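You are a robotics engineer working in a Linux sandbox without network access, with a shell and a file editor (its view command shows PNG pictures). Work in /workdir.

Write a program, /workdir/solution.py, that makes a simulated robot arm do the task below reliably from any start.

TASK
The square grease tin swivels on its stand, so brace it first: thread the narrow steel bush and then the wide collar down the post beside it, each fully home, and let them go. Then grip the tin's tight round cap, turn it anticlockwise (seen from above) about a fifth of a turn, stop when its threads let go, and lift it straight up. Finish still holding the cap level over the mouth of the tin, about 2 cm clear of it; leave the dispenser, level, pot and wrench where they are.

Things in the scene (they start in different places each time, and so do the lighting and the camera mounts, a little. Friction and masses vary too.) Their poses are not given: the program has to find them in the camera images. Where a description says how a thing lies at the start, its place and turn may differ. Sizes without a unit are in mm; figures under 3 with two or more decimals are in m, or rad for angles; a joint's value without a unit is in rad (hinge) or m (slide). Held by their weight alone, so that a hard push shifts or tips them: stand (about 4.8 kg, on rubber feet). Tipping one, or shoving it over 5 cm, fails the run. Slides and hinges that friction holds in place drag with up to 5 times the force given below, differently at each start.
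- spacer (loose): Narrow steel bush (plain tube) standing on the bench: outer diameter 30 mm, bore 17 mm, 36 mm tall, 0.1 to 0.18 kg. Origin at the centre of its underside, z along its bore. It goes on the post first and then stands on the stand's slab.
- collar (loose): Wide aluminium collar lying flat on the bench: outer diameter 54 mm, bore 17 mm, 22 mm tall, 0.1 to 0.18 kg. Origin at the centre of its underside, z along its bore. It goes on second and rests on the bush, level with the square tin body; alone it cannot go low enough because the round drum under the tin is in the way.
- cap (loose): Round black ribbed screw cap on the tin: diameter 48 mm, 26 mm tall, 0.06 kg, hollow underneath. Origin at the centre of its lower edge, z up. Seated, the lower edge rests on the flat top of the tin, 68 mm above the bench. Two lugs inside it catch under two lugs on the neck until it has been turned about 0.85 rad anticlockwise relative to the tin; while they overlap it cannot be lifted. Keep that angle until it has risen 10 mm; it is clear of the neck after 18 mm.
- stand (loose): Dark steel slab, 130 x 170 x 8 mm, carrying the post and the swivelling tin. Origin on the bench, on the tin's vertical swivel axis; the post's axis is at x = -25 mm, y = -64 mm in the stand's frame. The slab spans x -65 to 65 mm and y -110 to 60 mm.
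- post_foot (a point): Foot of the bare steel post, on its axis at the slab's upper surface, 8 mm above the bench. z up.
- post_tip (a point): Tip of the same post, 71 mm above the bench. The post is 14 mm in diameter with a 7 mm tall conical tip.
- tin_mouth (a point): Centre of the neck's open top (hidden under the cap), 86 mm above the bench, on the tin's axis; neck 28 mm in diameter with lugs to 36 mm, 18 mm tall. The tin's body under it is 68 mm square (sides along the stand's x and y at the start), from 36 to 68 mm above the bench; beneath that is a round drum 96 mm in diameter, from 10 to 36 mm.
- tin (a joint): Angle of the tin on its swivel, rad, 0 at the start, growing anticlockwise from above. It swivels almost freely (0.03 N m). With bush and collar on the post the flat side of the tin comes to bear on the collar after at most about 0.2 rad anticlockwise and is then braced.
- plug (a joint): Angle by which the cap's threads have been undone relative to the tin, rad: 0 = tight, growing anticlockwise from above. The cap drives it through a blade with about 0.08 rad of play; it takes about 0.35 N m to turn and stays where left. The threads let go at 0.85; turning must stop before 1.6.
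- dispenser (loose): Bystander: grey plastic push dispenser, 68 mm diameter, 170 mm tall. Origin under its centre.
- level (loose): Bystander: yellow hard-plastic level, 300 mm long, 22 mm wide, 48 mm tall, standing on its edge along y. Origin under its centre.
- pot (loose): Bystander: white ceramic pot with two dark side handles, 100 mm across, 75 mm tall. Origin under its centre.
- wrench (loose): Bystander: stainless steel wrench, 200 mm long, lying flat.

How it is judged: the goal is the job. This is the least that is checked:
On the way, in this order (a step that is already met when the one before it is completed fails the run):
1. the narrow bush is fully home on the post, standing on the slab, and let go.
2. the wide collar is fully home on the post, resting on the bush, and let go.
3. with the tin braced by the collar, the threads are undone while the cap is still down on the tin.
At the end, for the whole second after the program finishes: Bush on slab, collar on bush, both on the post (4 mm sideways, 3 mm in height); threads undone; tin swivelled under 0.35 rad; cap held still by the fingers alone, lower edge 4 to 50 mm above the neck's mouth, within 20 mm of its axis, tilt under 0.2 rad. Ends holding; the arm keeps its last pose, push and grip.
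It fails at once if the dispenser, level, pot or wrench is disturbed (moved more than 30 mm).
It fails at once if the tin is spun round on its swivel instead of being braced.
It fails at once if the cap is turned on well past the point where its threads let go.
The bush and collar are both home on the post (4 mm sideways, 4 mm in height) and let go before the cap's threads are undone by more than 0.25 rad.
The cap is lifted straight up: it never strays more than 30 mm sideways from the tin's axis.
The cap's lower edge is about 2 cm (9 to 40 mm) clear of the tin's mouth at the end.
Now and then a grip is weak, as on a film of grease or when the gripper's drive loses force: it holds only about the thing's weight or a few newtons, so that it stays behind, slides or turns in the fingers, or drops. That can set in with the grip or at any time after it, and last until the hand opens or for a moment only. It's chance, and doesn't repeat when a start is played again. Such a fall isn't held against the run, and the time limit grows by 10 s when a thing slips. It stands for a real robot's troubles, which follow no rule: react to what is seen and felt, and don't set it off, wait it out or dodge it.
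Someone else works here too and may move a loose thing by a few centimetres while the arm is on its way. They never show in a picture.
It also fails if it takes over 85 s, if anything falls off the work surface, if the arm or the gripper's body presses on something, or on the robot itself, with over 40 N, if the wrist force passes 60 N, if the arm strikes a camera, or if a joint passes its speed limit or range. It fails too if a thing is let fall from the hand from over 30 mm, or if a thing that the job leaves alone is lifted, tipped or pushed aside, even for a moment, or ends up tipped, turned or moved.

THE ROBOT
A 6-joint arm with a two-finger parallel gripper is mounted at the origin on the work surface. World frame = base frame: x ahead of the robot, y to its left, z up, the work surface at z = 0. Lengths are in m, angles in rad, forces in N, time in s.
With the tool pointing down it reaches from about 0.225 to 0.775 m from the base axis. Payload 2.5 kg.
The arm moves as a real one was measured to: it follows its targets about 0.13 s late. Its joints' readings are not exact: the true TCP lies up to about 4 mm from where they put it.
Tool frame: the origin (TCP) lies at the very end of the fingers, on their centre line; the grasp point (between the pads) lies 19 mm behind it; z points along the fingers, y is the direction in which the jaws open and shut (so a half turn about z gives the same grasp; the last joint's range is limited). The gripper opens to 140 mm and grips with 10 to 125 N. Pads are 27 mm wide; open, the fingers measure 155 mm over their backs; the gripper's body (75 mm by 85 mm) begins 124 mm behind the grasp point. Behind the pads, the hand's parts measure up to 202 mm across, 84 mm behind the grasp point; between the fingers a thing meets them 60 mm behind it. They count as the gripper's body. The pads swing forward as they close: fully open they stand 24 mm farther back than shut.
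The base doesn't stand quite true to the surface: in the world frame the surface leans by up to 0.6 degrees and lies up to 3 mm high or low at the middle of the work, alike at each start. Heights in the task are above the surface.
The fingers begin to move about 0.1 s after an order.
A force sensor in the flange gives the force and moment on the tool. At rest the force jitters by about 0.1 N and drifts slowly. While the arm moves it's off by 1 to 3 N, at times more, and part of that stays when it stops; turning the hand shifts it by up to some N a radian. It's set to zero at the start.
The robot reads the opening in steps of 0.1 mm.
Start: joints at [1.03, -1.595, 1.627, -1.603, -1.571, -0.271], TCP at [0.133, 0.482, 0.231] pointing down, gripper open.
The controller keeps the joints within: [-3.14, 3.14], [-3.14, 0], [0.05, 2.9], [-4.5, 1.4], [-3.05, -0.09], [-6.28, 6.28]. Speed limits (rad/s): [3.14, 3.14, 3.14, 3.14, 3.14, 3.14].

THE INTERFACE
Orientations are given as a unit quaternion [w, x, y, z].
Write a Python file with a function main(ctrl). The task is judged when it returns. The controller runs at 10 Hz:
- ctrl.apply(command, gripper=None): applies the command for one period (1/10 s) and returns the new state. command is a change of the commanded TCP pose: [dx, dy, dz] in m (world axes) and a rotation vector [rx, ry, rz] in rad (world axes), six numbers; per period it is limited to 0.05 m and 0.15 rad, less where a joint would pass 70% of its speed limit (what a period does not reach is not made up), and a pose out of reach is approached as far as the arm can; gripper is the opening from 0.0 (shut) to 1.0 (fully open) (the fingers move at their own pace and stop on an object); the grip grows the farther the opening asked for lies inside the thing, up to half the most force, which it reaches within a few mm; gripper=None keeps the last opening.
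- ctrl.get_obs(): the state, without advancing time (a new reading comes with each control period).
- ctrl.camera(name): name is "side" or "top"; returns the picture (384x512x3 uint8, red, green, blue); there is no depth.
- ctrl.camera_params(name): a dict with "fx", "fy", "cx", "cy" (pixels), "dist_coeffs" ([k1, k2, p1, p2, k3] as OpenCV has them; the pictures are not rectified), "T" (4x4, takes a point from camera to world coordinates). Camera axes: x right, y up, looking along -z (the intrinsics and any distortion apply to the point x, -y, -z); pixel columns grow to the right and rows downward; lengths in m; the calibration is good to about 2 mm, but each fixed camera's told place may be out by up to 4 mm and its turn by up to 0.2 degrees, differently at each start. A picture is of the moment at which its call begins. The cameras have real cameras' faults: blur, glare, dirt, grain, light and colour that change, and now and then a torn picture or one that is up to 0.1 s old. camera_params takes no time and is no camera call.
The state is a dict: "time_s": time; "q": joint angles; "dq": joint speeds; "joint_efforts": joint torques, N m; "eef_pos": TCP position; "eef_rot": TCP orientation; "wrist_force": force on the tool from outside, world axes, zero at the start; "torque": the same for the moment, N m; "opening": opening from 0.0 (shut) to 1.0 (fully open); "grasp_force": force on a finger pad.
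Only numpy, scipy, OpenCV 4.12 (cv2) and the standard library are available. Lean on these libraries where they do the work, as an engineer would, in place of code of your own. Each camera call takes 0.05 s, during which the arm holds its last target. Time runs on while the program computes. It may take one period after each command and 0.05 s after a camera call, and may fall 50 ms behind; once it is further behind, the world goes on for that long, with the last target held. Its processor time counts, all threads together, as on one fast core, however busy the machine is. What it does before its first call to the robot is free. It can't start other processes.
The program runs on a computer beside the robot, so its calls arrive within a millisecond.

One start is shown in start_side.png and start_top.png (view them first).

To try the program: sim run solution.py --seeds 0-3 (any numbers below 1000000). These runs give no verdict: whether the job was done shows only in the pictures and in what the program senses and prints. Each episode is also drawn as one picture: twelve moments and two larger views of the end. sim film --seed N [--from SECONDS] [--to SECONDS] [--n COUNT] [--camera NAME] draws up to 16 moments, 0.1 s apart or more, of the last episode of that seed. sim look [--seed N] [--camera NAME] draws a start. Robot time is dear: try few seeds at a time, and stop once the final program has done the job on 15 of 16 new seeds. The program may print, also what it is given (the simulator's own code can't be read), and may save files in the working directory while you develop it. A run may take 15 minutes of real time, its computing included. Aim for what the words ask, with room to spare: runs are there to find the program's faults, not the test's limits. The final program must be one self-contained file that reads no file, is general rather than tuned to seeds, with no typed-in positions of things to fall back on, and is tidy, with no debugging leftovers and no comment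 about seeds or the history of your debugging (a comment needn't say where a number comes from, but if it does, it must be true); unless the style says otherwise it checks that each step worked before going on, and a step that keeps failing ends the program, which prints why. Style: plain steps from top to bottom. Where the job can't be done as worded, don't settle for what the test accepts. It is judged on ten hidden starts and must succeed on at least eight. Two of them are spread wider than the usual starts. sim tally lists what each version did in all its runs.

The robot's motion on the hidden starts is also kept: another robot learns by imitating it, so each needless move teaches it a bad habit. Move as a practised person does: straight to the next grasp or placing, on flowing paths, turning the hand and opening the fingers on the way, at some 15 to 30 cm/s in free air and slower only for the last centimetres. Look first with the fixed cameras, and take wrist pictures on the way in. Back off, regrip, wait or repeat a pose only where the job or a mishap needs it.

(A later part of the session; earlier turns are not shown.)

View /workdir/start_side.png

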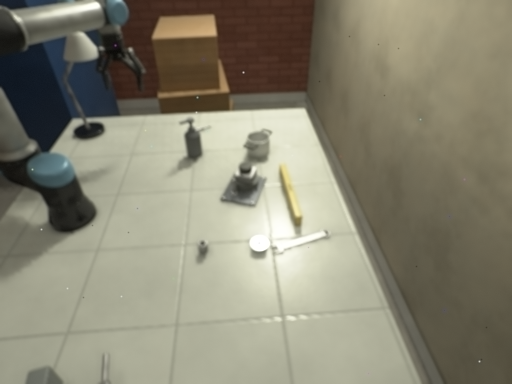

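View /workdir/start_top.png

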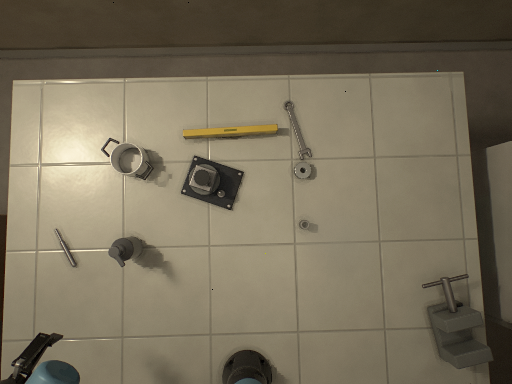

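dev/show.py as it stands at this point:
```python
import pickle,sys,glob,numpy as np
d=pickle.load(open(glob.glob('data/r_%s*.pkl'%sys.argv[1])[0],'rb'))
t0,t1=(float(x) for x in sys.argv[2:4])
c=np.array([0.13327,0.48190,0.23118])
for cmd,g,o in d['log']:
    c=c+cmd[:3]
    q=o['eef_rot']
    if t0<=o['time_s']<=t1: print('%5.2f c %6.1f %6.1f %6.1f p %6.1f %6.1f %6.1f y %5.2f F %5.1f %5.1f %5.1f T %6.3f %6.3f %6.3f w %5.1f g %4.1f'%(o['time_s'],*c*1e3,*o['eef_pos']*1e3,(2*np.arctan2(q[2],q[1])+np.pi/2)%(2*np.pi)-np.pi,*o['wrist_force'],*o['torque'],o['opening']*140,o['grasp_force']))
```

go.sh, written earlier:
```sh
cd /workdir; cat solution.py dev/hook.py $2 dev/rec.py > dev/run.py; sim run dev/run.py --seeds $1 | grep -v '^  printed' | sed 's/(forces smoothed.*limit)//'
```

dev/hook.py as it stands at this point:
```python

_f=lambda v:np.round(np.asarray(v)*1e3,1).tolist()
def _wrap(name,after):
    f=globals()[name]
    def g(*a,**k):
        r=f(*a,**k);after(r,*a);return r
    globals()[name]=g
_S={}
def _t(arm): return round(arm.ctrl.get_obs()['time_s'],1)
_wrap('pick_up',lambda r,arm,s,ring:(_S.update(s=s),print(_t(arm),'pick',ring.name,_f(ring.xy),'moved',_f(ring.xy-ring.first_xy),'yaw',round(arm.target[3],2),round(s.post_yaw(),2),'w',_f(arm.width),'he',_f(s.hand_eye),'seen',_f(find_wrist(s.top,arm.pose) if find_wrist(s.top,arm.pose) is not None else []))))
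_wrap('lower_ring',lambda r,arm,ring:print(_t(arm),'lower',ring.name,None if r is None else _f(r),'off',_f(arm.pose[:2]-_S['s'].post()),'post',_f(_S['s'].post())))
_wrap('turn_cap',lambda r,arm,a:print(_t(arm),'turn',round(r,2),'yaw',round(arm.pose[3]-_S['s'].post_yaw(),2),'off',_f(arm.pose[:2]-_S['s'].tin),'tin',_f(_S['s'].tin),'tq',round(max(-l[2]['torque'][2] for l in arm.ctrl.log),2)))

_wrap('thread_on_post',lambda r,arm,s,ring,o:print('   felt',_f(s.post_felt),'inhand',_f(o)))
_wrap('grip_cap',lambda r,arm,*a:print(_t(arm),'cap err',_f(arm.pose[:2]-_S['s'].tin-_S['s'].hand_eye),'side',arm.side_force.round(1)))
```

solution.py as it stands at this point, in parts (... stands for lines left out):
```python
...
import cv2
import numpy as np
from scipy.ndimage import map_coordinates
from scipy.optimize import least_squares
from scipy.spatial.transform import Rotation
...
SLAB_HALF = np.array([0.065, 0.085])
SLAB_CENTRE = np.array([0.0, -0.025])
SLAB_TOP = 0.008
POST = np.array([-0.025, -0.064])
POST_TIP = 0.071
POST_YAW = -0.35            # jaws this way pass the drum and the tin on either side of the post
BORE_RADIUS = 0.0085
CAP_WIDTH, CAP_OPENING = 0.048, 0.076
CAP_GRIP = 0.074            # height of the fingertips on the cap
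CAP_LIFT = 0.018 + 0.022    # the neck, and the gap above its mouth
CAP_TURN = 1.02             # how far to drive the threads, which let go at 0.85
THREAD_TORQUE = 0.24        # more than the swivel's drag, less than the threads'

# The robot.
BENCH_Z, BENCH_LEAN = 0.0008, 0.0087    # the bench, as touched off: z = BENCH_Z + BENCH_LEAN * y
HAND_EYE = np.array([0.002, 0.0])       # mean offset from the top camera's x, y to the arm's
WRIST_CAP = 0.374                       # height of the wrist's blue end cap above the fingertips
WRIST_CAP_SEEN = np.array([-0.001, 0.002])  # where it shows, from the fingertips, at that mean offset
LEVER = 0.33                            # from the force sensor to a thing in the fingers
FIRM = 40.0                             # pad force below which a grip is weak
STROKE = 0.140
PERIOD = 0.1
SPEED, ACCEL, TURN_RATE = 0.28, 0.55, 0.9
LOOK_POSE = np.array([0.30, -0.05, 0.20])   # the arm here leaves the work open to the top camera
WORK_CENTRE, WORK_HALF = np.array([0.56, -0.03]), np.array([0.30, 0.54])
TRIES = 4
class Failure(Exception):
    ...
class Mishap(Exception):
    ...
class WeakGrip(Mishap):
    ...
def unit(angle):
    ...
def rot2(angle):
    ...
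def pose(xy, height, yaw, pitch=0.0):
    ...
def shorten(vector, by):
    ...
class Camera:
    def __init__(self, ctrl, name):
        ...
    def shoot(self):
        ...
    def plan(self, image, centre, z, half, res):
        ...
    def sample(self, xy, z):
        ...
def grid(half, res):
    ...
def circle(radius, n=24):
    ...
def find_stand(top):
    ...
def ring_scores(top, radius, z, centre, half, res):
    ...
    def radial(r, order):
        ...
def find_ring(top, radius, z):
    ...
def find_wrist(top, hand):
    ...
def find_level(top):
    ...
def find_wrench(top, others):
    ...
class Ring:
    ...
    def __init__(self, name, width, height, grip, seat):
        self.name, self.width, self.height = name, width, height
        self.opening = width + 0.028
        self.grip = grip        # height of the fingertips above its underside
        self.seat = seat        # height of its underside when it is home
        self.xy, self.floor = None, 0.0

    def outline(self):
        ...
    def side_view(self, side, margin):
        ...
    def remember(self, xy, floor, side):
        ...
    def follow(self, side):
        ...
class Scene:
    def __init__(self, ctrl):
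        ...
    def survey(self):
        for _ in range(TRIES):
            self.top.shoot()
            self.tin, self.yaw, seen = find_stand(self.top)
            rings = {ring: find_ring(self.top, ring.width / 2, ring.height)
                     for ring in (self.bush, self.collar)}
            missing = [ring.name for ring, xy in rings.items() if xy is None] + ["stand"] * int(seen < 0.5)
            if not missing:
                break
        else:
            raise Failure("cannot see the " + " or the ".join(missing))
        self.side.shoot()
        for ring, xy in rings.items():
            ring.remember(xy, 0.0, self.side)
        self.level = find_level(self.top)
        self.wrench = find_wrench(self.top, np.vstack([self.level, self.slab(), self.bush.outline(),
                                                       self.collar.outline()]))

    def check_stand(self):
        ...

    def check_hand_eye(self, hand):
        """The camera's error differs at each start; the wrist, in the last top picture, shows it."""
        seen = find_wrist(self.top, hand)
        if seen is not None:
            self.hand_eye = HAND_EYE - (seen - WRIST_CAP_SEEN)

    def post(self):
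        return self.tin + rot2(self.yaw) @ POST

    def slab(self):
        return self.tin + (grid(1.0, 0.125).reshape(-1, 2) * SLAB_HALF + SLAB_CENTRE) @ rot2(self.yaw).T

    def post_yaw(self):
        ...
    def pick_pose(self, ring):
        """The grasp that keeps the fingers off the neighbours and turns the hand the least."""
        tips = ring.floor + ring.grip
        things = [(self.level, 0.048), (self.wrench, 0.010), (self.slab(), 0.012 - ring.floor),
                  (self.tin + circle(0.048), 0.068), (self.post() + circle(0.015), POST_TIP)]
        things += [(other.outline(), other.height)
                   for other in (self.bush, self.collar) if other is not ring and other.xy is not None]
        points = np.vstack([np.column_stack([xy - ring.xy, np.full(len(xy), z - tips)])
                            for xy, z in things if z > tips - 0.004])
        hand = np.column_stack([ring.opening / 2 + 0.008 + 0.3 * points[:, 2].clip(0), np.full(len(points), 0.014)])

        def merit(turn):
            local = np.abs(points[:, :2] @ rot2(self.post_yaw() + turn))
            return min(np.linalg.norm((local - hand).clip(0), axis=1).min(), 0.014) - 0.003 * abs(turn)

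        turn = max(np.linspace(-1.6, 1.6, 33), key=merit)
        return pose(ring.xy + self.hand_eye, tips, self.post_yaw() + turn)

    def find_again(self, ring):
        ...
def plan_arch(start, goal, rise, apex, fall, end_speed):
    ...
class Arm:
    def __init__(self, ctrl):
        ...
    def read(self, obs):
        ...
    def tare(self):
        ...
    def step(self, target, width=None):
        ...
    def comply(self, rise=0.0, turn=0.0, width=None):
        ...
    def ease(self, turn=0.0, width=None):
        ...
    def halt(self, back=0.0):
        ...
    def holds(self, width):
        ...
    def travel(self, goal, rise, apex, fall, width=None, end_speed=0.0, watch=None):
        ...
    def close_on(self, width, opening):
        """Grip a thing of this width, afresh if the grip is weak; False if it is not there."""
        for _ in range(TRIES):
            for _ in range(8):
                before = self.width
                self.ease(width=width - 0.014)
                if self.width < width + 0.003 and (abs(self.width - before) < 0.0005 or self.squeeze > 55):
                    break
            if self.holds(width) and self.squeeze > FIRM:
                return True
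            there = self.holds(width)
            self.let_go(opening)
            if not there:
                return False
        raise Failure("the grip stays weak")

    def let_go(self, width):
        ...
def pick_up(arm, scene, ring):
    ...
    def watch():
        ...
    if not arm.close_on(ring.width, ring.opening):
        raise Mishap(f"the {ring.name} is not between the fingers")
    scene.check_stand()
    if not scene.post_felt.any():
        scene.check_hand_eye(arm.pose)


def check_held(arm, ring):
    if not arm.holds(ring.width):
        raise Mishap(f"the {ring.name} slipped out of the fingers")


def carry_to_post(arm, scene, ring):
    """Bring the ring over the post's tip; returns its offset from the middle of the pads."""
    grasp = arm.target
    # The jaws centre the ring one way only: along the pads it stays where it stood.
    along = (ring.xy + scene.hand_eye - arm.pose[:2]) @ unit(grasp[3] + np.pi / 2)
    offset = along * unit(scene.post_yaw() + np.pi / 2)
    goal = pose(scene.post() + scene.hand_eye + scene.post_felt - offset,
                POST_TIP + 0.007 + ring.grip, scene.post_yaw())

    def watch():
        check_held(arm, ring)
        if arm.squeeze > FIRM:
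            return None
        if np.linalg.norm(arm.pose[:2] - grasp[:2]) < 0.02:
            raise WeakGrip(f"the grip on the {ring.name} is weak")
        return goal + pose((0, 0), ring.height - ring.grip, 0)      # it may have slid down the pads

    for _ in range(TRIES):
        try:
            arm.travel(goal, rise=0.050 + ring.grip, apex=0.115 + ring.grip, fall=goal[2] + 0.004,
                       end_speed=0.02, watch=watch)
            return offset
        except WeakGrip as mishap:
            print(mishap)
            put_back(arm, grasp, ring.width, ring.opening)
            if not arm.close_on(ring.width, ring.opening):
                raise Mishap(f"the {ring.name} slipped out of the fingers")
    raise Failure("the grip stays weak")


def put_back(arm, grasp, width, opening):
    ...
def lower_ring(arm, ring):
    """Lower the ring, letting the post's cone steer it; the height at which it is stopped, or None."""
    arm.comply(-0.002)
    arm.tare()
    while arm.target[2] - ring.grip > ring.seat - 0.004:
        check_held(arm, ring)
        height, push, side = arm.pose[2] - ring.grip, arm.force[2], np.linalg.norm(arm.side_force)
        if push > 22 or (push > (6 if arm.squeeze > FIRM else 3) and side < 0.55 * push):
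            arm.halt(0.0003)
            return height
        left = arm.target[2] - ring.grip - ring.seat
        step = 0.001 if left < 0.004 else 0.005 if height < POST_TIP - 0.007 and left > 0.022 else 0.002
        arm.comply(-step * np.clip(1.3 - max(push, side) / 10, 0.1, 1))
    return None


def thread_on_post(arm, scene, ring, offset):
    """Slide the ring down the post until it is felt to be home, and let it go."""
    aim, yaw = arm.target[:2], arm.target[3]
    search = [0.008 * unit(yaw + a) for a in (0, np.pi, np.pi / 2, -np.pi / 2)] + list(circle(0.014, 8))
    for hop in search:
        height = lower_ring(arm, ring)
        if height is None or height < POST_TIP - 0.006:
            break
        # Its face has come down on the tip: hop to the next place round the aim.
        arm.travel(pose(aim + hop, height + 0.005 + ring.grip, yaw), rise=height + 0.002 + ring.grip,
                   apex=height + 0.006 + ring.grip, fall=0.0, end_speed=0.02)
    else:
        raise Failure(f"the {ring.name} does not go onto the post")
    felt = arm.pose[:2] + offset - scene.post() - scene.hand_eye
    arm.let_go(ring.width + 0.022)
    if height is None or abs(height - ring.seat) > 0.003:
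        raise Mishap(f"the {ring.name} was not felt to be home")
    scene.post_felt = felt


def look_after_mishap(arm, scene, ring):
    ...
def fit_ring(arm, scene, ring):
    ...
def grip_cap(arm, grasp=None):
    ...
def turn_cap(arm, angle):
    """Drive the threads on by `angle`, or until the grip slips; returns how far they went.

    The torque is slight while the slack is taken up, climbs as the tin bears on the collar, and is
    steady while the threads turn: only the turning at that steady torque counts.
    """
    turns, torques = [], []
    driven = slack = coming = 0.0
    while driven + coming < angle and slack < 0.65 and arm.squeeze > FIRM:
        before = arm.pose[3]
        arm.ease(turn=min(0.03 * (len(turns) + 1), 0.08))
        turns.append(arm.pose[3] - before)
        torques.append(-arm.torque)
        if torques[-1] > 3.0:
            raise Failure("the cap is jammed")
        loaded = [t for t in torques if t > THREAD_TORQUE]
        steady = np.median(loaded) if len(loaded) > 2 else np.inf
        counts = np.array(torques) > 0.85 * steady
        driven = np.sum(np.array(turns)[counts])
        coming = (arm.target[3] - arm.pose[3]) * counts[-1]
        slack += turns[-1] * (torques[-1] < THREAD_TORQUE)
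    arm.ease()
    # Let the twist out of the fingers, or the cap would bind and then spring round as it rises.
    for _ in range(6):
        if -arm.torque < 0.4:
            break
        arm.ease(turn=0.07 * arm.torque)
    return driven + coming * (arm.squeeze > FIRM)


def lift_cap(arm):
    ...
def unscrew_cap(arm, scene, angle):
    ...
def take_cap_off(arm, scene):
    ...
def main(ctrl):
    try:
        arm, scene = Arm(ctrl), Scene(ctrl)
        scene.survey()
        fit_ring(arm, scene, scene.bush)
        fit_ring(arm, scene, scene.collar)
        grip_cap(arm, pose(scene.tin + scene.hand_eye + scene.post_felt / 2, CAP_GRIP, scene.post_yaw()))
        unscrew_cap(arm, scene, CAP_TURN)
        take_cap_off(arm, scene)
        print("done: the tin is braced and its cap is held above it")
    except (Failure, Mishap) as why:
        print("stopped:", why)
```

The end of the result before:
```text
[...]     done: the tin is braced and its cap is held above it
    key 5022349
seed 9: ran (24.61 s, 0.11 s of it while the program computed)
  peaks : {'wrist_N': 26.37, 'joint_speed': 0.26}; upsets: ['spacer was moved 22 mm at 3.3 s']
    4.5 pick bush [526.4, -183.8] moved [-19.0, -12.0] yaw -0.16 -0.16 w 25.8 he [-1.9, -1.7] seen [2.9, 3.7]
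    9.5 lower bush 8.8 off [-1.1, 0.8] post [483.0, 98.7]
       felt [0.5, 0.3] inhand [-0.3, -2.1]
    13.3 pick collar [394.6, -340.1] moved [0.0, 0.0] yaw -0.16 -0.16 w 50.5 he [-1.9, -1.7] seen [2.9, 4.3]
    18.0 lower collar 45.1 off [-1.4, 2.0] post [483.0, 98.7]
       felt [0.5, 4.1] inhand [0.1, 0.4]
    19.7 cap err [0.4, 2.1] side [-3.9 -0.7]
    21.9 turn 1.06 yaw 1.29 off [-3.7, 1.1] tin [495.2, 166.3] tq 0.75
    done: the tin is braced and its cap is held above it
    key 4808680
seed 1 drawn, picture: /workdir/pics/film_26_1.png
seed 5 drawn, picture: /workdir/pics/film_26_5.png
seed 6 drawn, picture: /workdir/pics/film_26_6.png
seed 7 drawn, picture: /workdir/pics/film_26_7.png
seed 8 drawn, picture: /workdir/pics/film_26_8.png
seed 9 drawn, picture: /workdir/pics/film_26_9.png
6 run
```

```bash
cd /workdir; python3 dev/show.py 4719 4.5 15; echo; python3 dev/show.py 4715 12.2 14.5; echo; python3 dev/show.py 5022 19 25
```

```text
 4.51 c  545.5 -269.6   13.4 p  545.4 -269.5   20.2 y -0.04 F   1.1   1.0  -0.4 T  0.002 -0.013 -0.009 w  58.0 g  0.0
 4.61 c  545.5 -269.6   13.4 p  545.4 -269.5   15.3 y -0.04 F   0.9   0.9   0.7 T  0.022 -0.021  0.008 w  58.0 g  0.0
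 4.71 c  545.5 -269.6   13.4 p  545.6 -269.6   13.9 y -0.04 F  -0.0   1.4   0.2 T  0.106  0.137  0.010 w  35.7 g  0.0
 4.81 c  545.5 -269.6   13.4 p  545.8 -269.9   14.1 y -0.04 F  -0.6   2.4   9.0 T  0.276  0.516 -0.015 w  26.7 g 61.7
 4.96 c  545.5 -269.6   16.1 p  545.7 -269.8   14.2 y -0.04 F   0.7   0.6  -0.1 T -0.044 -0.086 -0.012 w  26.7 g 61.1
 5.06 c  545.5 -269.6   23.9 p  545.3 -269.4   16.1 y -0.04 F   0.0   1.3  -2.2 T  0.023 -0.003 -0.019 w  26.7 g 61.1
 5.16 c  545.5 -269.6   36.9 p  545.2 -269.4   22.7 y -0.04 F   0.5   0.4  -2.1 T  0.005 -0.020 -0.008 w  26.7 g 61.1
 5.26 c  545.5 -269.6   55.2 p  545.3 -269.5   34.3 y -0.04 F   0.8   2.1  -4.7 T -0.015 -0.006 -0.014 w  26.7 g 61.1
 5.36 c  545.9 -268.3   74.4 p  545.5 -269.4   50.6 y -0.04 F   0.9  -0.6  -2.5 T -0.021 -0.018 -0.005 w  26.7 g 61.1
 5.46 c  548.1 -260.3   90.3 p  546.2 -267.8   68.8 y -0.04 F   0.5  -0.5  -2.7 T -0.360  0.139 -0.007 w  26.6 g 40.1
 5.56 c  552.7 -244.1  104.2 p  548.2 -261.0   85.3 y -0.04 F   2.0  -0.5  -0.6 T -0.181  0.046 -0.009 w  27.2 g 27.0
 5.66 c  548.2 -261.0   85.3 p  551.3 -252.3   96.3 y -0.04 F   1.9   4.3   1.9 T  0.536 -0.192 -0.001 w  27.6 g 22.4
 5.76 c  547.4 -263.4   85.3 p  549.4 -257.3   90.1 y -0.04 F   0.8   1.0  -2.6 T -0.039  0.004 -0.025 w  27.6 g 22.2
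 5.86 c  546.4 -266.6   84.0 p  547.6 -262.0   86.0 y -0.04 F   0.8   0.7  -1.6 T  0.005 -0.016 -0.001 w  27.6 g 22.2
 5.96 c  546.0 -268.2   77.0 p  546.8 -265.4   83.6 y -0.04 F  -0.1   1.2  -1.2 T -0.027 -0.010  0.003 w  27.6 g 22.2
 6.06 c  545.7 -269.1   65.0 p  546.2 -267.6   77.7 y -0.04 F   1.9   0.8   0.4 T  0.003 -0.030 -0.021 w  27.6 g 22.2
 6.16 c  545.5 -269.5   51.0 p  545.9 -268.7   67.3 y -0.04 F   1.2   1.5  -1.4 T  0.002 -0.031 -0.006 w  27.6 g 22.2
 6.26 c  545.5 -269.6   41.8 p  545.6 -269.3   55.0 y -0.04 F   0.8   2.1  -0.9 T  0.015 -0.029  0.002 w  27.6 g 22.2
 6.36 c  545.5 -269.6   37.4 p  545.3 -269.4   45.1 y -0.04 F   0.6   1.5  -2.2 T  0.024 -0.015 -0.010 w  27.6 g 22.2
 6.46 c  545.5 -269.6   35.4 p  545.3 -269.4   39.2 y -0.04 F   1.2   1.1  -2.1 T  0.014 -0.022 -0.017 w  27.6 g 22.2
 6.56 c  545.5 -269.6   33.4 p  545.4 -269.5   36.2 y -0.04 F   1.6   2.0  -1.3 T  0.014 -0.022 -0.008 w  27.6 g 22.2
 6.66 c  545.5 -269.6   31.4 p  545.4 -269.5   33.9 y -0.04 F   1.0   1.2  -1.0 T  0.026 -0.027 -0.015 w  27.6 g 22.2
 6.76 c  545.5 -269.6   29.4 p  545.4 -269.5   31.9 y -0.04 F   0.9   0.7  -0.7 T  0.016 -0.035 -0.005 w  27.6 g 22.2
 6.86 c  545.5 -269.6   27.4 p  545.4 -269.5   29.9 y -0.04 F   1.5   2.1  -1.3 T  0.017 -0.019 -0.010 w  27.6 g 22.2
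 6.96 c  545.5 -269.6   25.4 p  545.4 -269.5   27.9 y -0.04 F   1.1   1.7  -0.7 T  0.028 -0.032 -0.029 w  27.6 g 22.2
 7.06 c  545.5 -269.6   23.4 p  545.4 -269.5   25.9 y -0.04 F   1.6   0.5  -1.5 T  0.009 -0.034 -0.039 w  27.6 g 22.2
 7.16 c  545.5 -269.6   21.4 p  545.4 -269.5   23.8 y -0.04 F   0.3   1.5  -1.5 T  0.026 -0.028 -0.004 w  27.6 g 22.2
 7.26 c  545.5 -269.6   19.4 p  545.4 -269.5   21.8 y -0.04 F   0.5   0.6  -1.3 T  0.001 -0.016 -0.004 w  27.6 g 22.2
 7.36 c  545.5 -269.6   17.4 p  545.4 -269.5   19.8 y -0.04 F  -0.0   0.5  -0.5 T  0.013 -0.043 -0.012 w  27.6 g 22.2
 7.46 c  545.5 -269.6   15.4 p  545.4 -269.6   17.9 y -0.04 F   0.4   1.0  -0.8 T  0.024 -0.027 -0.002 w  27.6 g 22.2
 7.56 c  545.5 -269.6   13.4 p  545.5 -269.6   16.0 y -0.04 F  -0.3   1.4   3.2 T  0.173  0.225 -0.016 w  27.6 g 22.3
 7.66 c  545.5 -269.6   16.5 p  545.5 -269.6   14.8 y -0.04 F   0.8   0.9   2.4 T -0.009  0.038 -0.019 w  27.6 g 22.2
 7.76 c  545.5 -269.6   16.5 p  545.4 -269.5   15.6 y -0.04 F   1.6   0.5  -0.2 T  0.018 -0.028 -0.019 w  27.6 g 21.8
 7.86 c  545.5 -269.6   16.5 p  545.5 -269.6   16.3 y -0.04 F   1.3   0.9   0.5 T  0.007 -0.030 -0.014 w  49.9 g  0.0
 7.96 c  545.5 -269.6   15.0 p  545.6 -269.6   16.3 y -0.04 F   1.6   0.7   0.6 T -0.003 -0.019 -0.024 w  58.0 g  0.0
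 8.06 c  545.5 -269.6   13.4 p  545.5 -269.6   15.2 y -0.04 F   0.7   1.6   0.9 T  0.013 -0.031 -0.013 w  58.0 g  0.0
 8.16 c  545.5 -269.6   13.5 p  545.5 -269.6   14.0 y -0.04 F   1.7   1.5   0.5 T  0.025 -0.026 -0.006 w  58.0 g  0.0
 8.26 c  545.5 -269.6   13.5 p  545.5 -269.5   13.6 y -0.04 F   1.0   1.3   0.6 T  0.010 -0.023 -0.013 w  35.7 g  0.0
 8.36 c  545.5 -269.6   13.6 p  545.7 -269.8   14.0 y -0.04 F   0.9   1.0   4.7 T  0.051  0.099 -0.013 w  25.5 g 64.1
 8.46 c  545.5 -269.6   16.2 p  545.5 -269.6   14.1 y -0.04 F   0.9   1.0  -1.8 T  0.035 -0.014 -0.008 w  25.5 g 63.7
 8.56 c  545.5 -269.6   24.0 p  545.3 -269.4   16.2 y -0.04 F   0.5   1.3  -2.4 T  0.017 -0.019 -0.013 w  25.5 g 63.7
 8.66 c  545.5 -269.6   37.1 p  545.2 -269.4   22.8 y -0.04 F   0.3   1.3  -3.5 T  0.018 -0.010 -0.013 w  25.5 g 63.7
 8.76 c  545.5 -269.6   55.3 p  545.3 -269.5   34.4 y -0.04 F   1.6   1.1  -3.5 T  0.013 -0.010 -0.006 w  25.5 g 63.7
 8.86 c  545.9 -268.3   74.5 p  545.5 -269.3   50.7 y -0.04 F   0.7  -0.2  -1.2 T -0.033 -0.016 -0.007 w  25.5 g 63.7
 8.96 c  548.2 -260.2   90.4 p  546.2 -267.8   68.8 y -0.04 F  -0.5   0.6  -2.2 T -0.133  0.015  0.005 w  25.5 g 63.7
 9.06 c  552.7 -244.1  104.2 p  548.2 -261.0   85.4 y -0.04 F   2.1  -0.9  -2.2 T -0.167  0.032 -0.014 w  25.5 g 63.7
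 9.16 c  559.3 -220.7  114.8 p  552.2 -246.9   99.6 y -0.04 F   0.4  -0.4  -0.6 T -0.170  0.030  0.002 w  25.5 g 63.7
 9.26 c  566.5 -195.2  121.6 p  558.2 -226.2  111.0 y -0.04 F   0.9   0.9  -0.8 T -0.063  0.003  0.004 w  25.5 g 63.7
 9.36 c  573.8 -169.3  125.8 p  565.1 -201.9  118.9 y -0.04 F   0.3  -1.3  -1.2 T -0.016 -0.024 -0.018 w  25.5 g 63.7
 9.46 c  581.2 -143.1  128.3 p  572.3 -176.4  124.0 y -0.04 F   0.2   1.9  -2.4 T  0.003 -0.010 -0.006 w  25.5 g 63.7
 9.56 c  588.6 -116.9  129.6 p  579.6 -150.3  127.2 y -0.04 F   1.4   1.5  -0.8 T  0.008 -0.034  0.005 w  25.5 g 64.4
 9.66 c  596.0  -90.7  130.0 p  587.0 -124.2  128.9 y -0.04 F   1.3  -0.5  -1.2 T -0.011 -0.012 -0.023 w  28.2 g 11.4
 9.76 c  603.4  -64.4  137.9 p  594.2  -97.9  130.5 y -0.04 F   1.2   0.1  -1.9 T  0.012 -0.009 -0.017 w  24.9 g 67.9
 9.86 c  610.8  -38.2  145.2 p  601.7  -71.7  136.1 y -0.04 F   1.6  -0.2  -1.9 T -0.004 -0.029 -0.013 w  24.9 g 67.9
 9.96 c  618.2  -12.0  148.8 p  609.2  -45.6  142.7 y -0.04 F   0.1   0.3  -2.4 T -0.009 -0.019 -0.015 w  24.9 g 67.9
10.06 c  625.6   14.1  146.2 p  616.7  -19.4  146.7 y -0.04 F   1.9   1.6  -0.0 T  0.001 -0.017 -0.000 w  24.9 g 67.9
10.16 c  632.3   38.0  142.1 p  623.9    6.4  146.1 y -0.04 F   0.1   0.1  -0.1 T  0.041 -0.027 -0.004 w  24.9 g 67.9
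10.26 c  637.5   56.4  136.3 p  630.5   30.4  142.7 y -0.04 F   2.2   0.5   1.0 T  0.154 -0.057 -0.020 w  24.9 g 67.9
10.36 c  640.9   68.4  128.6 p  635.9   50.0  137.4 y -0.04 F   2.5   1.3  -0.7 T  0.162 -0.072 -0.017 w  24.9 g 67.9
10.46 c  642.0   72.2  120.0 p  639.5   63.5  130.2 y -0.04 F   2.0   1.9  -0.6 T  0.221 -0.068 -0.031 w  24.9 g 67.9
10.56 c  642.0   72.3  115.4 p  641.1   70.0  122.5 y -0.04 F   0.9   0.8  -2.7 T  0.147 -0.044 -0.019 w  24.9 g 67.9
10.66 c  642.0   72.3  113.4 p  641.7   71.9  117.1 y -0.04 F   0.8   0.7  -1.3 T  0.051 -0.031 -0.016 w  24.9 g 67.9
10.76 c  642.0   72.3  111.4 p  641.8   72.2  114.0 y -0.04 F   0.8   0.8  -1.8 T  0.035 -0.026 -0.003 w  24.9 g 67.9
10.86 c  642.0   72.3  109.4 p  641.9   72.3  111.9 y -0.04 F   1.4   1.9  -0.6 T  0.041 -0.037 -0.024 w  24.9 g 67.9
10.96 c  642.0   72.3  107.4 p  641.9   72.3  109.8 y -0.04 F   1.1   1.4  -0.8 T  0.014 -0.023 -0.002 w  24.9 g 67.9
11.06 c  642.0   72.3  105.4 p  641.9   72.3  107.9 y -0.04 F   0.8   1.6  -1.1 T  0.022 -0.030 -0.011 w  24.9 g 67.9
11.16 c  642.0   72.3  103.4 p  641.9   72.3  105.8 y -0.04 F   1.2   0.8  -1.6 T  0.018 -0.012 -0.016 w  24.9 g 67.9
11.26 c  642.0   72.3  101.4 p  641.9   72.3  103.8 y -0.04 F   1.1   0.7  -1.2 T  0.032 -0.020 -0.005 w  24.9 g 67.9
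11.36 c  642.0   72.3   99.4 p  641.9   72.3  101.8 y -0.04 F   1.7   1.2  -1.3 T  0.026 -0.029 -0.023 w  24.9 g 67.9
11.46 c  642.0   72.3   97.4 p  641.9   72.3   99.8 y -0.04 F   1.2   0.7  -0.8 T  0.039 -0.022 -0.019 w  24.9 g 67.9
11.56 c  642.0   72.3   95.4 p  641.9   72.3   97.8 y -0.04 F   1.0   1.1  -1.1 T  0.040 -0.014 -0.010 w  24.9 g 67.9
11.66 c  642.0   72.3   93.4 p  641.9   72.3   95.8 y -0.04 F   0.8   0.3  -1.2 T  0.022 -0.012 -0.020 w  24.9 g 67.9
11.76 c  642.0   72.3   91.4 p  641.9   72.3   93.8 y -0.04 F   1.3   1.1  -1.7 T  0.019 -0.019 -0.013 w  24.9 g 67.9
11.86 c  642.0   72.3   89.4 p  642.0   72.4   91.9 y -0.04 F   1.4   1.1   0.2 T  0.310 -0.348 -0.006 w  24.9 g 68.1
11.96 c  642.0   72.3   87.4 p  642.3   72.6   90.2 y -0.04 F   3.9   2.8   2.4 T  0.837 -0.933 -0.004 w  24.9 g 68.3
12.06 c  642.3   72.5   85.6 p  642.7   72.8   88.5 y -0.04 F   5.1   4.3   4.3 T  1.351 -1.515  0.025 w  24.9 g 68.4
12.16 c  642.7   72.9   84.2 p  643.2   73.2   87.0 y -0.04 F   6.4   5.5   5.0 T  1.706 -1.896  0.010 w  24.9 g 68.6
12.26 c  643.3   73.4   83.2 p  643.8   73.7   85.7 y -0.04 F   6.1   6.6   5.7 T  1.890 -2.056  0.019 w  24.9 g 68.6
12.36 c  643.9   74.0   82.3 p  644.0   74.2   84.1 y -0.04 F   6.8   5.7   0.8 T  1.844 -2.167  0.028 w  24.9 g 68.2
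12.46 c  644.6   74.6   81.4 p  644.3   74.6   82.9 y -0.04 F   4.3   4.5   1.0 T  1.338 -1.431  0.018 w  24.9 g 68.1
12.56 c  645.0   74.9   80.0 p  644.6   74.8   81.7 y -0.04 F   3.0   2.8   0.4 T  0.684 -0.738  0.009 w  24.9 g 68.0
12.66 c  645.2   75.1   78.0 p  644.9   75.0   80.2 y -0.04 F   1.0   2.2   0.2 T  0.292 -0.268  0.012 w  24.9 g 68.0
12.76 c  645.2   75.2   73.0 p  645.0   75.1   78.0 y -0.04 F  -0.4   1.1   0.5 T  0.044 -0.025  0.016 w  24.9 g 68.0
12.86 c  645.2   75.2   68.0 p  645.1   75.2   73.9 y -0.04 F   0.9   1.4  -1.2 T  0.029 -0.030 -0.025 w  24.9 g 68.0
12.96 c  645.2   75.2   63.0 p  645.1   75.2   69.2 y -0.04 F   1.6   1.5  -0.3 T  0.025 -0.036 -0.016 w  24.9 g 68.0
13.06 c  645.2   75.2   58.0 p  645.1   75.2   64.2 y -0.04 F   0.8   1.6  -1.1 T  0.055 -0.028 -0.005 w  24.9 g 68.0
13.16 c  645.2   75.2   53.0 p  645.1   75.2   59.2 y -0.04 F   0.1   1.0  -0.8 T  0.083 -0.082  0.012 w  24.9 g 68.0
13.26 c  645.2   75.2   48.0 p  645.1   75.2   54.2 y -0.04 F   2.1   2.4  -1.3 T  0.129 -0.144 -0.014 w  24.9 g 68.0
13.36 c  645.2   75.2   43.0 p  645.1   75.2   49.2 y -0.04 F   1.9   1.2  -0.7 T  0.187 -0.181 -0.016 w  24.9 g 68.0
13.46 c  645.2   75.2   41.0 p  645.2   75.3   44.7 y -0.04 F   2.1   2.1  -0.6 T  0.352 -0.376 -0.012 w  24.9 g 68.0
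13.56 c  645.3   75.2   39.0 p  645.2   75.3   41.7 y -0.04 F   2.1   1.8  -0.7 T  0.307 -0.341 -0.005 w  24.9 g 68.0
13.66 c  645.3   75.3   37.0 p  645.2   75.4   39.5 y -0.04 F   2.2   1.6  -0.8 T  0.232 -0.253 -0.000 w  24.9 g 68.0
13.76 c  645.3   75.3   35.0 p  645.3   75.4   37.5 y -0.04 F   1.8   2.1  -1.3 T  0.182 -0.204 -0.003 w  24.9 g 68.0
13.86 c  645.3   75.3   33.0 p  645.3   75.4   35.4 y -0.04 F   1.5   2.2  -2.0 T  0.177 -0.197  0.015 w  24.9 g 68.0
13.96 c  645.3   75.3   31.0 p  645.3   75.3   33.4 y -0.04 F   1.0   2.2  -1.0 T  0.201 -0.200 -0.008 w  24.9 g 68.0
14.06 c  645.3   75.3   29.0 p  645.3   75.4   31.4 y -0.04 F   1.7   1.8  -0.8 T  0.210 -0.226 -0.005 w  24.9 g 68.0
14.16 c  645.3   75.3   27.0 p  645.5   75.4   29.9 y -0.04 F  -2.5   2.2  15.8 T  0.122  1.209 -0.038 w  24.9 g 69.4
14.26 c  645.6   75.3   30.2 p  646.2   75.3   29.8 y -0.04 F  -2.9   1.6  17.8 T -0.009  1.450 -0.054 w  24.9 g 69.7
14.36 c  645.6   75.3   30.2 p  645.9   75.3   30.1 y -0.04 F   1.1   1.1   1.6 T -0.051 -0.260 -0.008 w  24.9 g 68.3
14.46 c  645.6   75.3   30.2 p  645.6   75.4   30.1 y -0.04 F   0.4   1.3  -0.3 T  0.000 -0.007  0.008 w  47.2 g  0.0
14.56 c  645.6   75.4   30.1 p  645.6   75.3   30.2 y -0.04 F   0.5   1.4  -0.1 T -0.008 -0.004 -0.008 w  52.0 g  0.0
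14.66 c  645.6   75.4   30.1 p  645.6   75.4   30.1 y -0.04 F   0.5   1.4  -0.2 T  0.000 -0.015  0.003 w  52.0 g  0.0
14.76 c  645.6   75.4   32.8 p  645.5   75.4   30.4 y -0.04 F   0.8   1.5  -0.5 T  0.005 -0.004 -0.004 w  52.0 g  0.0
14.86 c  645.6   75.4   40.9 p  645.4   75.4   32.9 y -0.04 F   0.7   1.4  -0.5 T -0.003 -0.012  0.011 w  52.0 g  0.0
14.96 c  645.6   75.4   54.4 p  645.4   75.4   39.8 y -0.04 F   0.5  -0.1  -1.5 T -0.004 -0.003 -0.010 w  52.0 g  0.0

12.26 c  588.6 -150.7    4.5 p  588.5 -150.6   10.4 y -0.54 F   0.9  -0.5  -0.3 T -0.019 -0.029 -0.001 w  82.0 g  0.0
12.36 c  588.6 -150.7    4.5 p  588.5 -150.6    6.0 y -0.54 F  -0.0  -0.8   0.0 T -0.007 -0.013  0.004 w  82.0 g  0.0
12.46 c  588.6 -150.7    4.5 p  588.6 -150.6    4.8 y -0.54 F  -0.5  -0.7   0.5 T -0.002  0.006  0.006 w  59.6 g  0.0
12.56 c  588.6 -150.7    4.5 p  589.0 -150.9    5.2 y -0.54 F  -0.7   0.1   9.0 T  0.191  0.342  0.008 w  49.2 g 64.2
12.71 c  588.6 -150.7    6.9 p  588.9 -150.7    5.2 y -0.54 F  -0.3  -0.1   0.1 T -0.021 -0.035 -0.005 w  49.2 g 63.4
12.81 c  588.6 -150.7   14.3 p  588.4 -150.6    7.0 y -0.54 F   0.1  -0.8  -2.1 T -0.028 -0.009  0.003 w  51.2 g 26.3
12.91 c  588.4 -150.6    6.9 p  588.7 -150.7   10.9 y -0.54 F   0.1   0.3   0.5 T -0.014 -0.041  0.012 w  51.3 g 23.8
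13.01 c  588.6 -150.7    4.9 p  588.5 -150.6    8.4 y -0.54 F   0.0  -0.8  -1.6 T -0.001  0.003 -0.001 w  51.3 g 23.8
13.11 c  588.6 -150.7    4.5 p  588.4 -150.6    5.8 y -0.54 F  -0.5  -0.6  -0.4 T -0.008  0.005  0.008 w  51.3 g 23.8
13.21 c  588.4 -150.6    6.2 p  588.5 -150.5    5.0 y -0.54 F   0.6  -0.7  -0.6 T -0.016 -0.057  0.005 w  51.4 g 23.1
13.31 c  588.4 -150.6    6.2 p  588.4 -150.6    5.7 y -0.54 F   0.7  -1.1  -0.5 T -0.001 -0.035 -0.006 w  51.4 g 23.1
13.41 c  588.4 -150.6    6.2 p  588.4 -150.6    6.2 y -0.54 F   0.3  -0.8   0.7 T -0.021 -0.022  0.005 w  73.8 g  0.0
13.51 c  588.6 -150.7    5.6 p  588.5 -150.6    6.2 y -0.54 F   0.2  -0.7   0.8 T -0.007 -0.003 -0.005 w  82.0 g  0.0
13.61 c  588.6 -150.7    4.5 p  588.6 -150.6    5.7 y -0.54 F   0.3  -0.5   0.3 T -0.012 -0.035  0.007 w  82.0 g  0.0
13.71 c  588.6 -150.7    4.5 p  588.6 -150.6    4.9 y -0.54 F  -0.2  -0.8   0.1 T -0.019 -0.004 -0.016 w  82.0 g  0.0
13.81 c  588.6 -150.7    4.5 p  588.6 -150.6    4.6 y -0.54 F   0.1  -0.8   0.5 T -0.013 -0.031  0.005 w  59.6 g  0.0
13.91 c  588.6 -150.7    4.5 p  589.0 -150.9    5.1 y -0.54 F   0.2  -0.7   7.1 T  0.084  0.096  0.009 w  49.2 g 64.0
14.01 c  588.6 -150.7    6.9 p  588.8 -150.8    5.2 y -0.54 F   0.3  -0.7  -1.3 T -0.041 -0.060 -0.004 w  49.2 g 63.3
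14.11 c  588.6 -150.7   14.3 p  588.4 -150.5    6.9 y -0.54 F   0.4  -0.8  -2.8 T -0.014 -0.006 -0.013 w  49.2 g 63.3
14.21 c  588.6 -150.7   26.5 p  588.3 -150.5   13.1 y -0.54 F  -1.6  -1.0  -2.5 T -0.029 -0.020  0.004 w  49.2 g 63.3
14.31 c  588.6 -150.7   43.7 p  588.4 -150.5   24.0 y -0.54 F  -0.1  -0.0  -3.4 T -0.005 -0.019 -0.005 w  49.2 g 63.3
14.41 c  588.7 -150.2   65.7 p  588.5 -150.5   39.8 y -0.54 F   1.2   0.3  -2.5 T -0.009 -0.035  0.016 w  49.2 g 63.3

19.07 c  557.7  197.9   76.5 p  557.7  197.9   76.7 y -0.15 F   0.5  -0.1   0.1 T  0.006 -0.018  0.011 w  76.0 g  0.0
19.17 c  557.7  197.9   76.5 p  557.7  198.0   76.5 y -0.15 F   0.6  -0.2   0.6 T  0.004  0.075  0.014 w  53.7 g  0.3
19.27 c  557.7  197.9   76.5 p  557.2  198.0   77.0 y -0.15 F  -9.1  -0.4  12.6 T -0.273  3.522 -0.035 w  44.8 g 60.8
19.37 c  556.6  197.8   76.8 p  557.1  198.0   77.0 y -0.15 F  -6.5   0.1  10.5 T -0.127  2.711 -0.074 w  44.8 g 61.0
19.47 c  555.8  197.8   77.1 p  556.8  198.0   76.9 y -0.12 F   0.2   1.1   0.3 T  0.089  0.255 -0.020 w  46.6 g 27.5
19.57 c  555.8  197.8   77.1 p  556.2  197.9   77.0 y -0.08 F   3.2   0.6  -1.9 T  0.117 -0.625 -0.043 w  47.3 g 14.0
19.67 c  555.8  197.8   77.1 p  556.2  197.8   77.1 y -0.07 F   2.7   0.9  -0.3 T  0.054 -0.703 -0.059 w  47.3 g 13.8
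19.77 c  555.8  197.8   77.1 p  555.8  197.8   77.0 y -0.06 F   0.6   0.4   0.2 T -0.002 -0.007  0.012 w  69.7 g  0.0
19.87 c  555.8  197.8   77.1 p  555.8  197.8   77.1 y -0.06 F   0.7   0.5  -0.0 T  0.009 -0.019 -0.001 w  76.0 g  0.0
19.97 c  555.8  197.8   77.1 p  555.8  197.8   77.0 y -0.06 F   0.4   0.5  -0.0 T  0.005 -0.011 -0.004 w  53.7 g  0.0
20.07 c  555.8  197.8   77.1 p  556.2  197.9   77.6 y -0.06 F   0.1   0.0   5.2 T -0.016  0.139  0.014 w  44.6 g 62.0
20.17 c  555.8  197.8   77.2 p  556.2  197.9   77.6 y -0.06 F   0.4  -0.1   4.3 T -0.034  0.019 -0.016 w  44.6 g 62.0
20.27 c  555.8  197.8   77.2 p  556.2  197.8   77.7 y -0.03 F   2.1  -0.2   4.1 T  0.001 -0.126 -0.051 w  44.6 g 61.9
20.37 c  555.8  197.8   77.3 p  556.2  197.8   77.6 y  0.02 F   2.9  -0.6   3.1 T  0.090 -0.422 -0.066 w  44.6 g 61.9
20.47 c  555.9  197.8   77.4 p  556.2  197.9   77.7 y  0.09 F   2.6   1.0   0.8 T  0.202 -0.654 -0.048 w  44.6 g 61.9
20.57 c  556.0  197.9   77.4 p  556.3  198.0   77.7 y  0.17 F   3.7   0.9   2.0 T  0.321 -0.668 -0.360 w  44.6 g 61.9
20.67 c  556.2  197.9   77.4 p  556.4  197.9   77.7 y  0.25 F   3.2   1.0   1.7 T  0.323 -0.541 -0.377 w  44.6 g 61.9
20.77 c  556.3  198.0   77.4 p  556.5  198.0   77.8 y  0.33 F   3.3   0.7   1.7 T  0.343 -0.486 -0.388 w  44.6 g 62.0
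20.87 c  556.3  198.0   77.4 p  556.6  198.1   77.7 y  0.41 F   4.2   1.9   2.3 T  0.397 -0.457 -0.379 w  44.6 g 62.0
20.97 c  556.4  198.1   77.4 p  556.7  198.2   77.8 y  0.49 F   4.2   0.3   2.5 T  0.453 -0.473 -0.378 w  44.6 g 62.0
21.07 c  556.5  198.2   77.4 p  556.8  198.3   77.7 y  0.57 F   3.5   1.9   2.8 T  0.529 -0.485 -0.365 w  44.6 g 61.9
21.17 c  556.6  198.3   77.4 p  556.9  198.4   77.7 y  0.65 F   5.4   0.8   1.6 T  0.570 -0.455 -0.350 w  44.6 g 61.9
21.27 c  556.7  198.4   77.5 p  556.9  198.6   77.8 y  0.73 F   5.4   0.4   1.6 T  0.606 -0.424 -0.355 w  44.6 g 61.9
21.37 c  556.8  198.6   77.5 p  557.0  198.6   77.8 y  0.81 F   3.7   2.3   2.3 T  0.604 -0.312 -0.360 w  44.6 g 62.0
21.47 c  556.9  198.7   77.5 p  557.1  198.8   77.8 y  0.89 F   4.8   1.2   1.7 T  0.637 -0.242 -0.362 w  44.6 g 62.0
21.57 c  556.9  198.8   77.5 p  557.1  198.9   77.7 y  0.97 F   4.4   1.4   2.3 T  0.661 -0.146 -0.349 w  44.6 g 62.0
21.67 c  557.0  199.0   77.5 p  557.1  199.1   77.8 y  1.05 F   4.4   2.7   2.8 T  0.652 -0.094 -0.365 w  44.6 g 62.0
21.77 c  557.0  199.1   77.5 p  557.2  199.1   77.8 y  1.11 F   5.1   2.6   2.1 T  0.605 -0.063 -0.337 w  44.6 g 62.0
21.87 c  557.0  199.2   78.3 p  557.1  199.2   77.8 y  1.14 F   5.2   1.8  -0.1 T  0.480 -0.307 -0.333 w  44.6 g 61.8
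21.97 c  557.0  199.3   79.1 p  557.0  199.3   78.1 y  1.15 F   7.4   0.9  -5.0 T  0.294 -0.721 -0.296 w  44.6 g 62.1
22.07 c  557.2  199.4   80.3 p  556.9  199.3   78.4 y  1.15 F   8.7   1.1  -5.9 T  0.290 -1.287 -0.280 w  44.6 g 63.5
22.17 c  557.6  199.4   81.9 p  557.1  199.2   79.8 y  1.15 F   6.5  -0.0  -6.0 T -0.069 -0.559 -0.203 w  44.5 g 63.2
22.27 c  557.6  199.4   85.5 p  557.1  199.3   81.3 y  1.15 F   5.5   1.1  -6.1 T -0.116 -0.212 -0.131 w  44.5 g 63.2
22.37 c  557.6  199.4   91.5 p  557.2  199.3   84.6 y  1.15 F   6.8   0.5  -2.9 T -0.214 -0.061  0.104 w  44.6 g 63.5
22.47 c  557.6  199.4   99.9 p  557.5  199.3   90.3 y  1.15 F   6.2   0.6  -2.2 T -0.221 -0.007  0.112 w  44.6 g 63.5
22.57 c  557.6  199.4  108.7 p  557.6  199.4   97.8 y  1.15 F   6.8   1.5  -1.5 T  0.020 -0.012  0.112 w  44.6 g 63.5
22.67 c  557.6  199.4  114.7 p  557.7  199.5  106.0 y  1.15 F   5.9   1.8  -0.4 T  0.009 -0.006  0.102 w  44.6 g 63.6
22.77 c  557.6  199.4  117.5 p  557.7  199.5  112.4 y  1.15 F   5.8  -0.0  -0.4 T  0.011 -0.012  0.079 w  44.6 g 63.6
22.87 c  557.6  199.4  117.5 p  557.7  199.5  116.1 y  1.15 F   5.7   0.7  -1.0 T -0.000 -0.006  0.093 w  44.6 g 63.6
22.97 c  557.6  199.4  117.5 p  557.7  199.5  117.2 y  1.15 F   5.3   0.9  -0.3 T  0.011 -0.001  0.090 w  44.6 g 63.6
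23.07 c  557.6  199.4  117.5 p  557.7  199.4  117.5 y  1.15 F   5.2   1.2  -0.7 T -0.003 -0.012  0.080 w  44.6 g 63.6
```

```bash
cd /workdir; python3 - <<'E'
s=open('solution.py').read()
def rep(a,b):
    global s
    assert s.count(a)==1,(a,s.count(a));s=s.replace(a,b)
rep("HAND_EYE = np.array([0.002, 0.0])       #","HAND_EYE = np.array([0.002, 0.0015])    #")
rep("WRIST_CAP = 0.374 ","HAND_EYE_SCALE = np.array([1.0, 1.007]) # and the scale between them\nWRIST_CAP = 0.374 ")
rep("FIRM = 40.0 ","FIRM = 52.0 ")
rep("THREAD_TORQUE = 0.24","THREAD_TORQUE = 0.18")
rep("counts = np.array(torques) > 0.85 * steady","counts = np.array(torques) > max(steady - 0.13, THREAD_TORQUE)")
rep('''    def post(self):''','''    def for_arm(self, xy):
        return xy * HAND_EYE_SCALE + self.hand_eye

    def post(self):''')
rep("pose(ring.xy + self.hand_eye, tips,","pose(self.for_arm(ring.xy), tips,")
rep("(ring.xy + scene.hand_eye - arm.pose[:2])","(scene.for_arm(ring.xy) - arm.pose[:2])")
rep("pose(scene.post() + scene.hand_eye + scene.post_felt - offset,","pose(scene.for_arm(scene.post()) + scene.post_felt - offset,")
rep("offset - scene.post() - scene.hand_eye","offset - scene.for_arm(scene.post())")
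rep("scene.tin + scene.hand_eye + scene.post_felt / 2","scene.for_arm(scene.tin) + scene.post_felt / 2")
rep("        return goal + pose((0, 0), ring.height - ring.grip, 0)      # it may have slid down the pads","        ring.sag = ring.height - ring.grip\n        return goal + pose((0, 0), ring.sag, 0)")
rep('''    for _ in range(TRIES):
        try:
            arm.travel(goal,''','''    for _ in range(TRIES):
        ring.sag = 0.0
        try:
            arm.travel(goal,''')
rep("        self.xy, self.floor = None, 0.0\n","        self.sag = 0.0          # how far it may have slid down the pads\n        self.xy, self.floor = None, 0.0\n")
rep('''        check_held(arm, ring)
        height, push''','''        check_held(arm, ring)
        if arm.squeeze < FIRM:
            ring.sag = ring.height - ring.grip
        height, push''')
rep("> ring.seat - 0.004:","> ring.seat - 0.006:")
rep("abs(height - ring.seat) > 0.003:","height > ring.seat + ring.sag + 0.003:")
open('solution.py','w').write(s)
h=open('dev/hook.py').read()
h=h.replace("arm.pose[:2]-_S['s'].tin-_S['s'].hand_eye","arm.pose[:2]-_S['s'].for_arm(_S['s'].tin)").replace("_f(arm.pose[:2]-_S['s'].tin),","_f(arm.pose[:2]-_S['s'].for_arm(_S['s'].tin)),")
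open('dev/hook.py','w').write(h)
E
cat > dev/drop.py <<'E'

_carry=carry_to_post
_done=set()
def carry_to_post(arm,scene,ring):
    key=int(abs(scene.top.pos[0])*1e7)
    if ring.name in _done or ring.name not in _WHO: return _carry(arm,scene,ring)
    _done.add(ring.name);at=_AT[key];n=[0];ap=arm.ctrl.apply
    def apply(c,g=None):
        n[0]+=1
        if n[0]==at: g=(ring.width+0.006)/STROKE;print('FORCED DROP',arm.pose.round(3))
        if n[0]==at+2: g=(ring.width-0.014)/STROKE
        return ap(c,g)
    arm.ctrl.apply=apply
    return _carry(arm,scene,ring)
_fa=Scene.find_again
def _fa2(self,ring):
    self.top.shoot();self.side.shoot()
    return _fa(self,ring)
Scene.find_again=_fa2
E
cat > dev/d1.py <<'E'
_WHO=('bush','collar');_AT={4878235:5,4826413:8,5104004:11,4715036:14,5084983:3}
E
bash dev/go.sh 0,5,6,7,10 "dev/d1.py dev/drop.py"
```

```text
seed 0: ran (30.12 s, 0.12 s of it while the program computed)
  peaks : {'wrist_N': 15.25, 'joint_speed': 0.25}
    4.5 pick bush [605.7, -82.5] moved [0.0, 0.0] yaw -0.45 -0.45 w 26.7 he [-0.1, 0.7] seen [1.1, 2.8]
    the grip on the bush is weak
    FORCED DROP [ 0.608 -0.082  0.019 -0.45   0.   ]
    10.7 lower bush 8.6 off [1.3, 3.2] post [543.8, 136.6]
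       felt [0.6, 0.0] inhand [-0.7, -1.5]
    14.1 pick collar [447.5, -173.6] moved [0.0, 0.0] yaw -0.45 -0.45 w 50.6 he [-0.1, 0.7] seen [0.4, 4.4]
    FORCED DROP [ 0.447 -0.174  0.026 -0.45   0.   ]
    the grip on the collar is weak
    it slipped out of the fingers
    17.9 pick collar [462.5, -166.6] moved [15.0, 7.0] yaw -0.45 -0.45 w 49.4 he [-0.1, 0.7] seen [0.5, 4.3]
    22.0 lower collar 45.3 off [0.6, 1.7] post [543.8, 136.6]
       felt [0.8, 0.1] inhand [0.0, 0.1]
    23.7 cap err [0.7, 0.1] side [-1.  -0.3]
    26.1 turn 1.06 yaw 1.31 off [-3.6, 1.1] tin [575.1, 197.8] tq 1.0
    the cap's lugs still catch
    27.4 turn 0.25 yaw 1.37 off [-3.8, 0.9] tin [575.1, 197.8] tq 1.0
    done: the tin is braced and its cap is held above it
    key 4878235
seed 5: ran (29.17 s, 0.12 s of it while the program computed)
  peaks : {'wrist_N': 14.57, 'joint_speed': 0.25}
    4.9 pick bush [638.4, -204.0] moved [0.0, 0.0] yaw -0.5 -0.5 w 25.4 he [2.7, 2.5] seen [-1.7, 1.0]
    FORCED DROP [ 0.638 -0.195  0.091 -0.504  0.   ]
    the bush slipped out of the fingers
    11.1 pick collar [369.5, -270.4] moved [0.0, 0.0] yaw -0.5 -0.5 w 49.6 he [3.1, 0.1] seen [-2.1, 3.4]
    FORCED DROP [ 0.377 -0.262  0.076 -0.504  0.   ]
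    the collar slipped out of the fingers
    14.6 pick collar [398.5, -236.4] moved [29.0, 34.0] yaw -0.5 -0.5 w 49.9 he [3.2, 0.1] seen [-2.2, 3.4]
    19.2 lower collar None off [3.2, 0.8] post [553.0, 60.5]
    the collar was not felt to be home
    24.2 cap err [0.3, -0.0] side [-0.8 -0.1]
    26.5 turn 1.06 yaw 1.33 off [0.2, 0.8] tin [587.5, 119.9] tq 1.09
    done: the tin is braced and its cap is held above it
    key 4826413
seed 6: ran (30.27 s, 0.12 s of it while the program computed)
  peaks : {'wrist_N': 18.68, 'joint_speed': 0.32}
    4.3 pick bush [524.4, -99.4] moved [0.0, 0.0] yaw -0.44 -0.44 w 25.5 he [6.3, 0.8] seen [-5.3, 2.7]
    FORCED DROP [ 0.551 -0.039  0.124 -0.44   0.   ]
    the bush slipped out of the fingers
    10.6 pick bush [571.3, 18.7] moved [0.0, 0.0] yaw -0.44 -0.44 w 25.5 he [6.1, 1.5] seen [-5.1, 2.0]
    14.8 lower bush 8.8 off [5.3, 1.8] post [608.2, 119.6]
       felt [-0.6, -0.1] inhand [0.2, 0.4]
    18.2 pick collar [557.8, -211.1] moved [0.0, 0.0] yaw 0.06 -0.44 w 49.4 he [6.1, 1.5] seen [-4.4, 2.3]
    the grip on the collar is weak
    FORCED DROP [ 0.564 -0.211  0.006  0.06   0.   ]
    23.6 lower collar 45.1 off [5.2, 2.1] post [608.2, 119.6]
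       felt [-0.8, 0.0] inhand [0.1, 0.2]
    25.3 cap err [-0.7, 0.2] side [-7.6  0.4]
    27.6 turn 1.06 yaw 1.33 off [-5.0, 0.9] tin [638.9, 181.1] tq 1.11
    done: the tin is braced and its cap is held above it
    key 5104004
seed 7: ran (22.5 s, 0.1 s of it while the program computed)
  peaks : {'wrist_N': 9.41, 'joint_speed': 0.34}
    4.8 pick bush [396.5, -322.1] moved [0.0, 0.0] yaw -0.54 -0.54 w 26.0 he [2.7, 1.6] seen [-1.7, 1.9]
    FORCED DROP [ 0.484 -0.198  0.129 -0.541  0.   ]
    the bush slipped out of the fingers
    11.2 pick collar [585.9, -150.8] moved [0.0, 0.0] yaw -0.54 -0.54 w 49.2 he [3.5, 2.2] seen [-2.5, 1.3]
    FORCED DROP [ 0.598 -0.042  0.109 -0.541  0.   ]
    the collar slipped out of the fingers
    17.7 cap err [0.1, -0.0] side [-2.4  0.1]
    19.8 turn 1.06 yaw 1.34 off [-2.1, 1.4] tin [632.6, 29.3] tq 0.5
    done: the tin is braced and its cap is held above it
    key 4715036
seed 10: ran (29.37 s, 0.12 s of it while the program computed)
  peaks : {'wrist_N': 14.27, 'joint_speed': 0.25}
    4.5 pick bush [536.4, -163.1] moved [0.0, 0.0] yaw -0.6 -0.6 w 26.8 he [3.1, -0.1] seen [-2.1, 3.6]
    FORCED DROP [ 0.538 -0.163  0.018 -0.598  0.   ]
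    the bush slipped out of the fingers
    7.9 pick bush [536.4, -163.1] moved [0.0, 0.0] yaw -0.6 -0.6 w 26.8 he [3.2, -0.2] seen [-2.2, 3.7]
    12.5 lower bush 8.9 off [3.9, -0.3] post [628.2, -12.2]
       felt [0.7, -0.1] inhand [-0.0, -0.1]
    15.4 pick collar [617.0, -236.3] moved [0.0, 0.0] yaw -0.6 -0.6 w 50.5 he [3.2, -0.2] seen [-1.7, 3.1]
    FORCED DROP [ 0.62  -0.238  0.008 -0.598  0.   ]
    the collar slipped out of the fingers
    18.9 pick collar [614.0, -234.3] moved [-3.0, 2.0] yaw -0.6 -0.6 w 50.5 he [3.2, -0.2] seen [-1.8, 3.1]
    22.6 lower collar 45.3 off [4.2, -0.4] post [628.2, -12.2]
       felt [1.0, -0.2] inhand [-0.0, -0.0]
    24.3 cap err [0.9, -0.1] side [-0.2  0. ]
    26.7 turn 1.06 yaw 1.4 off [-1.5, 1.2] tin [668.1, 43.7] tq 1.18
    done: the tin is braced and its cap is held above it
    key 5084983
seed 0 drawn, picture: /workdir/pics/film_31_0.png
seed 5 drawn, picture: /workdir/pics/film_31_5.png
seed 6 drawn, picture: /workdir/pics/film_31_6.png
seed 7 drawn, picture: /workdir/pics/film_31_7.png
seed 10 drawn, picture: /workdir/pics/film_31_10.png
5 run
```

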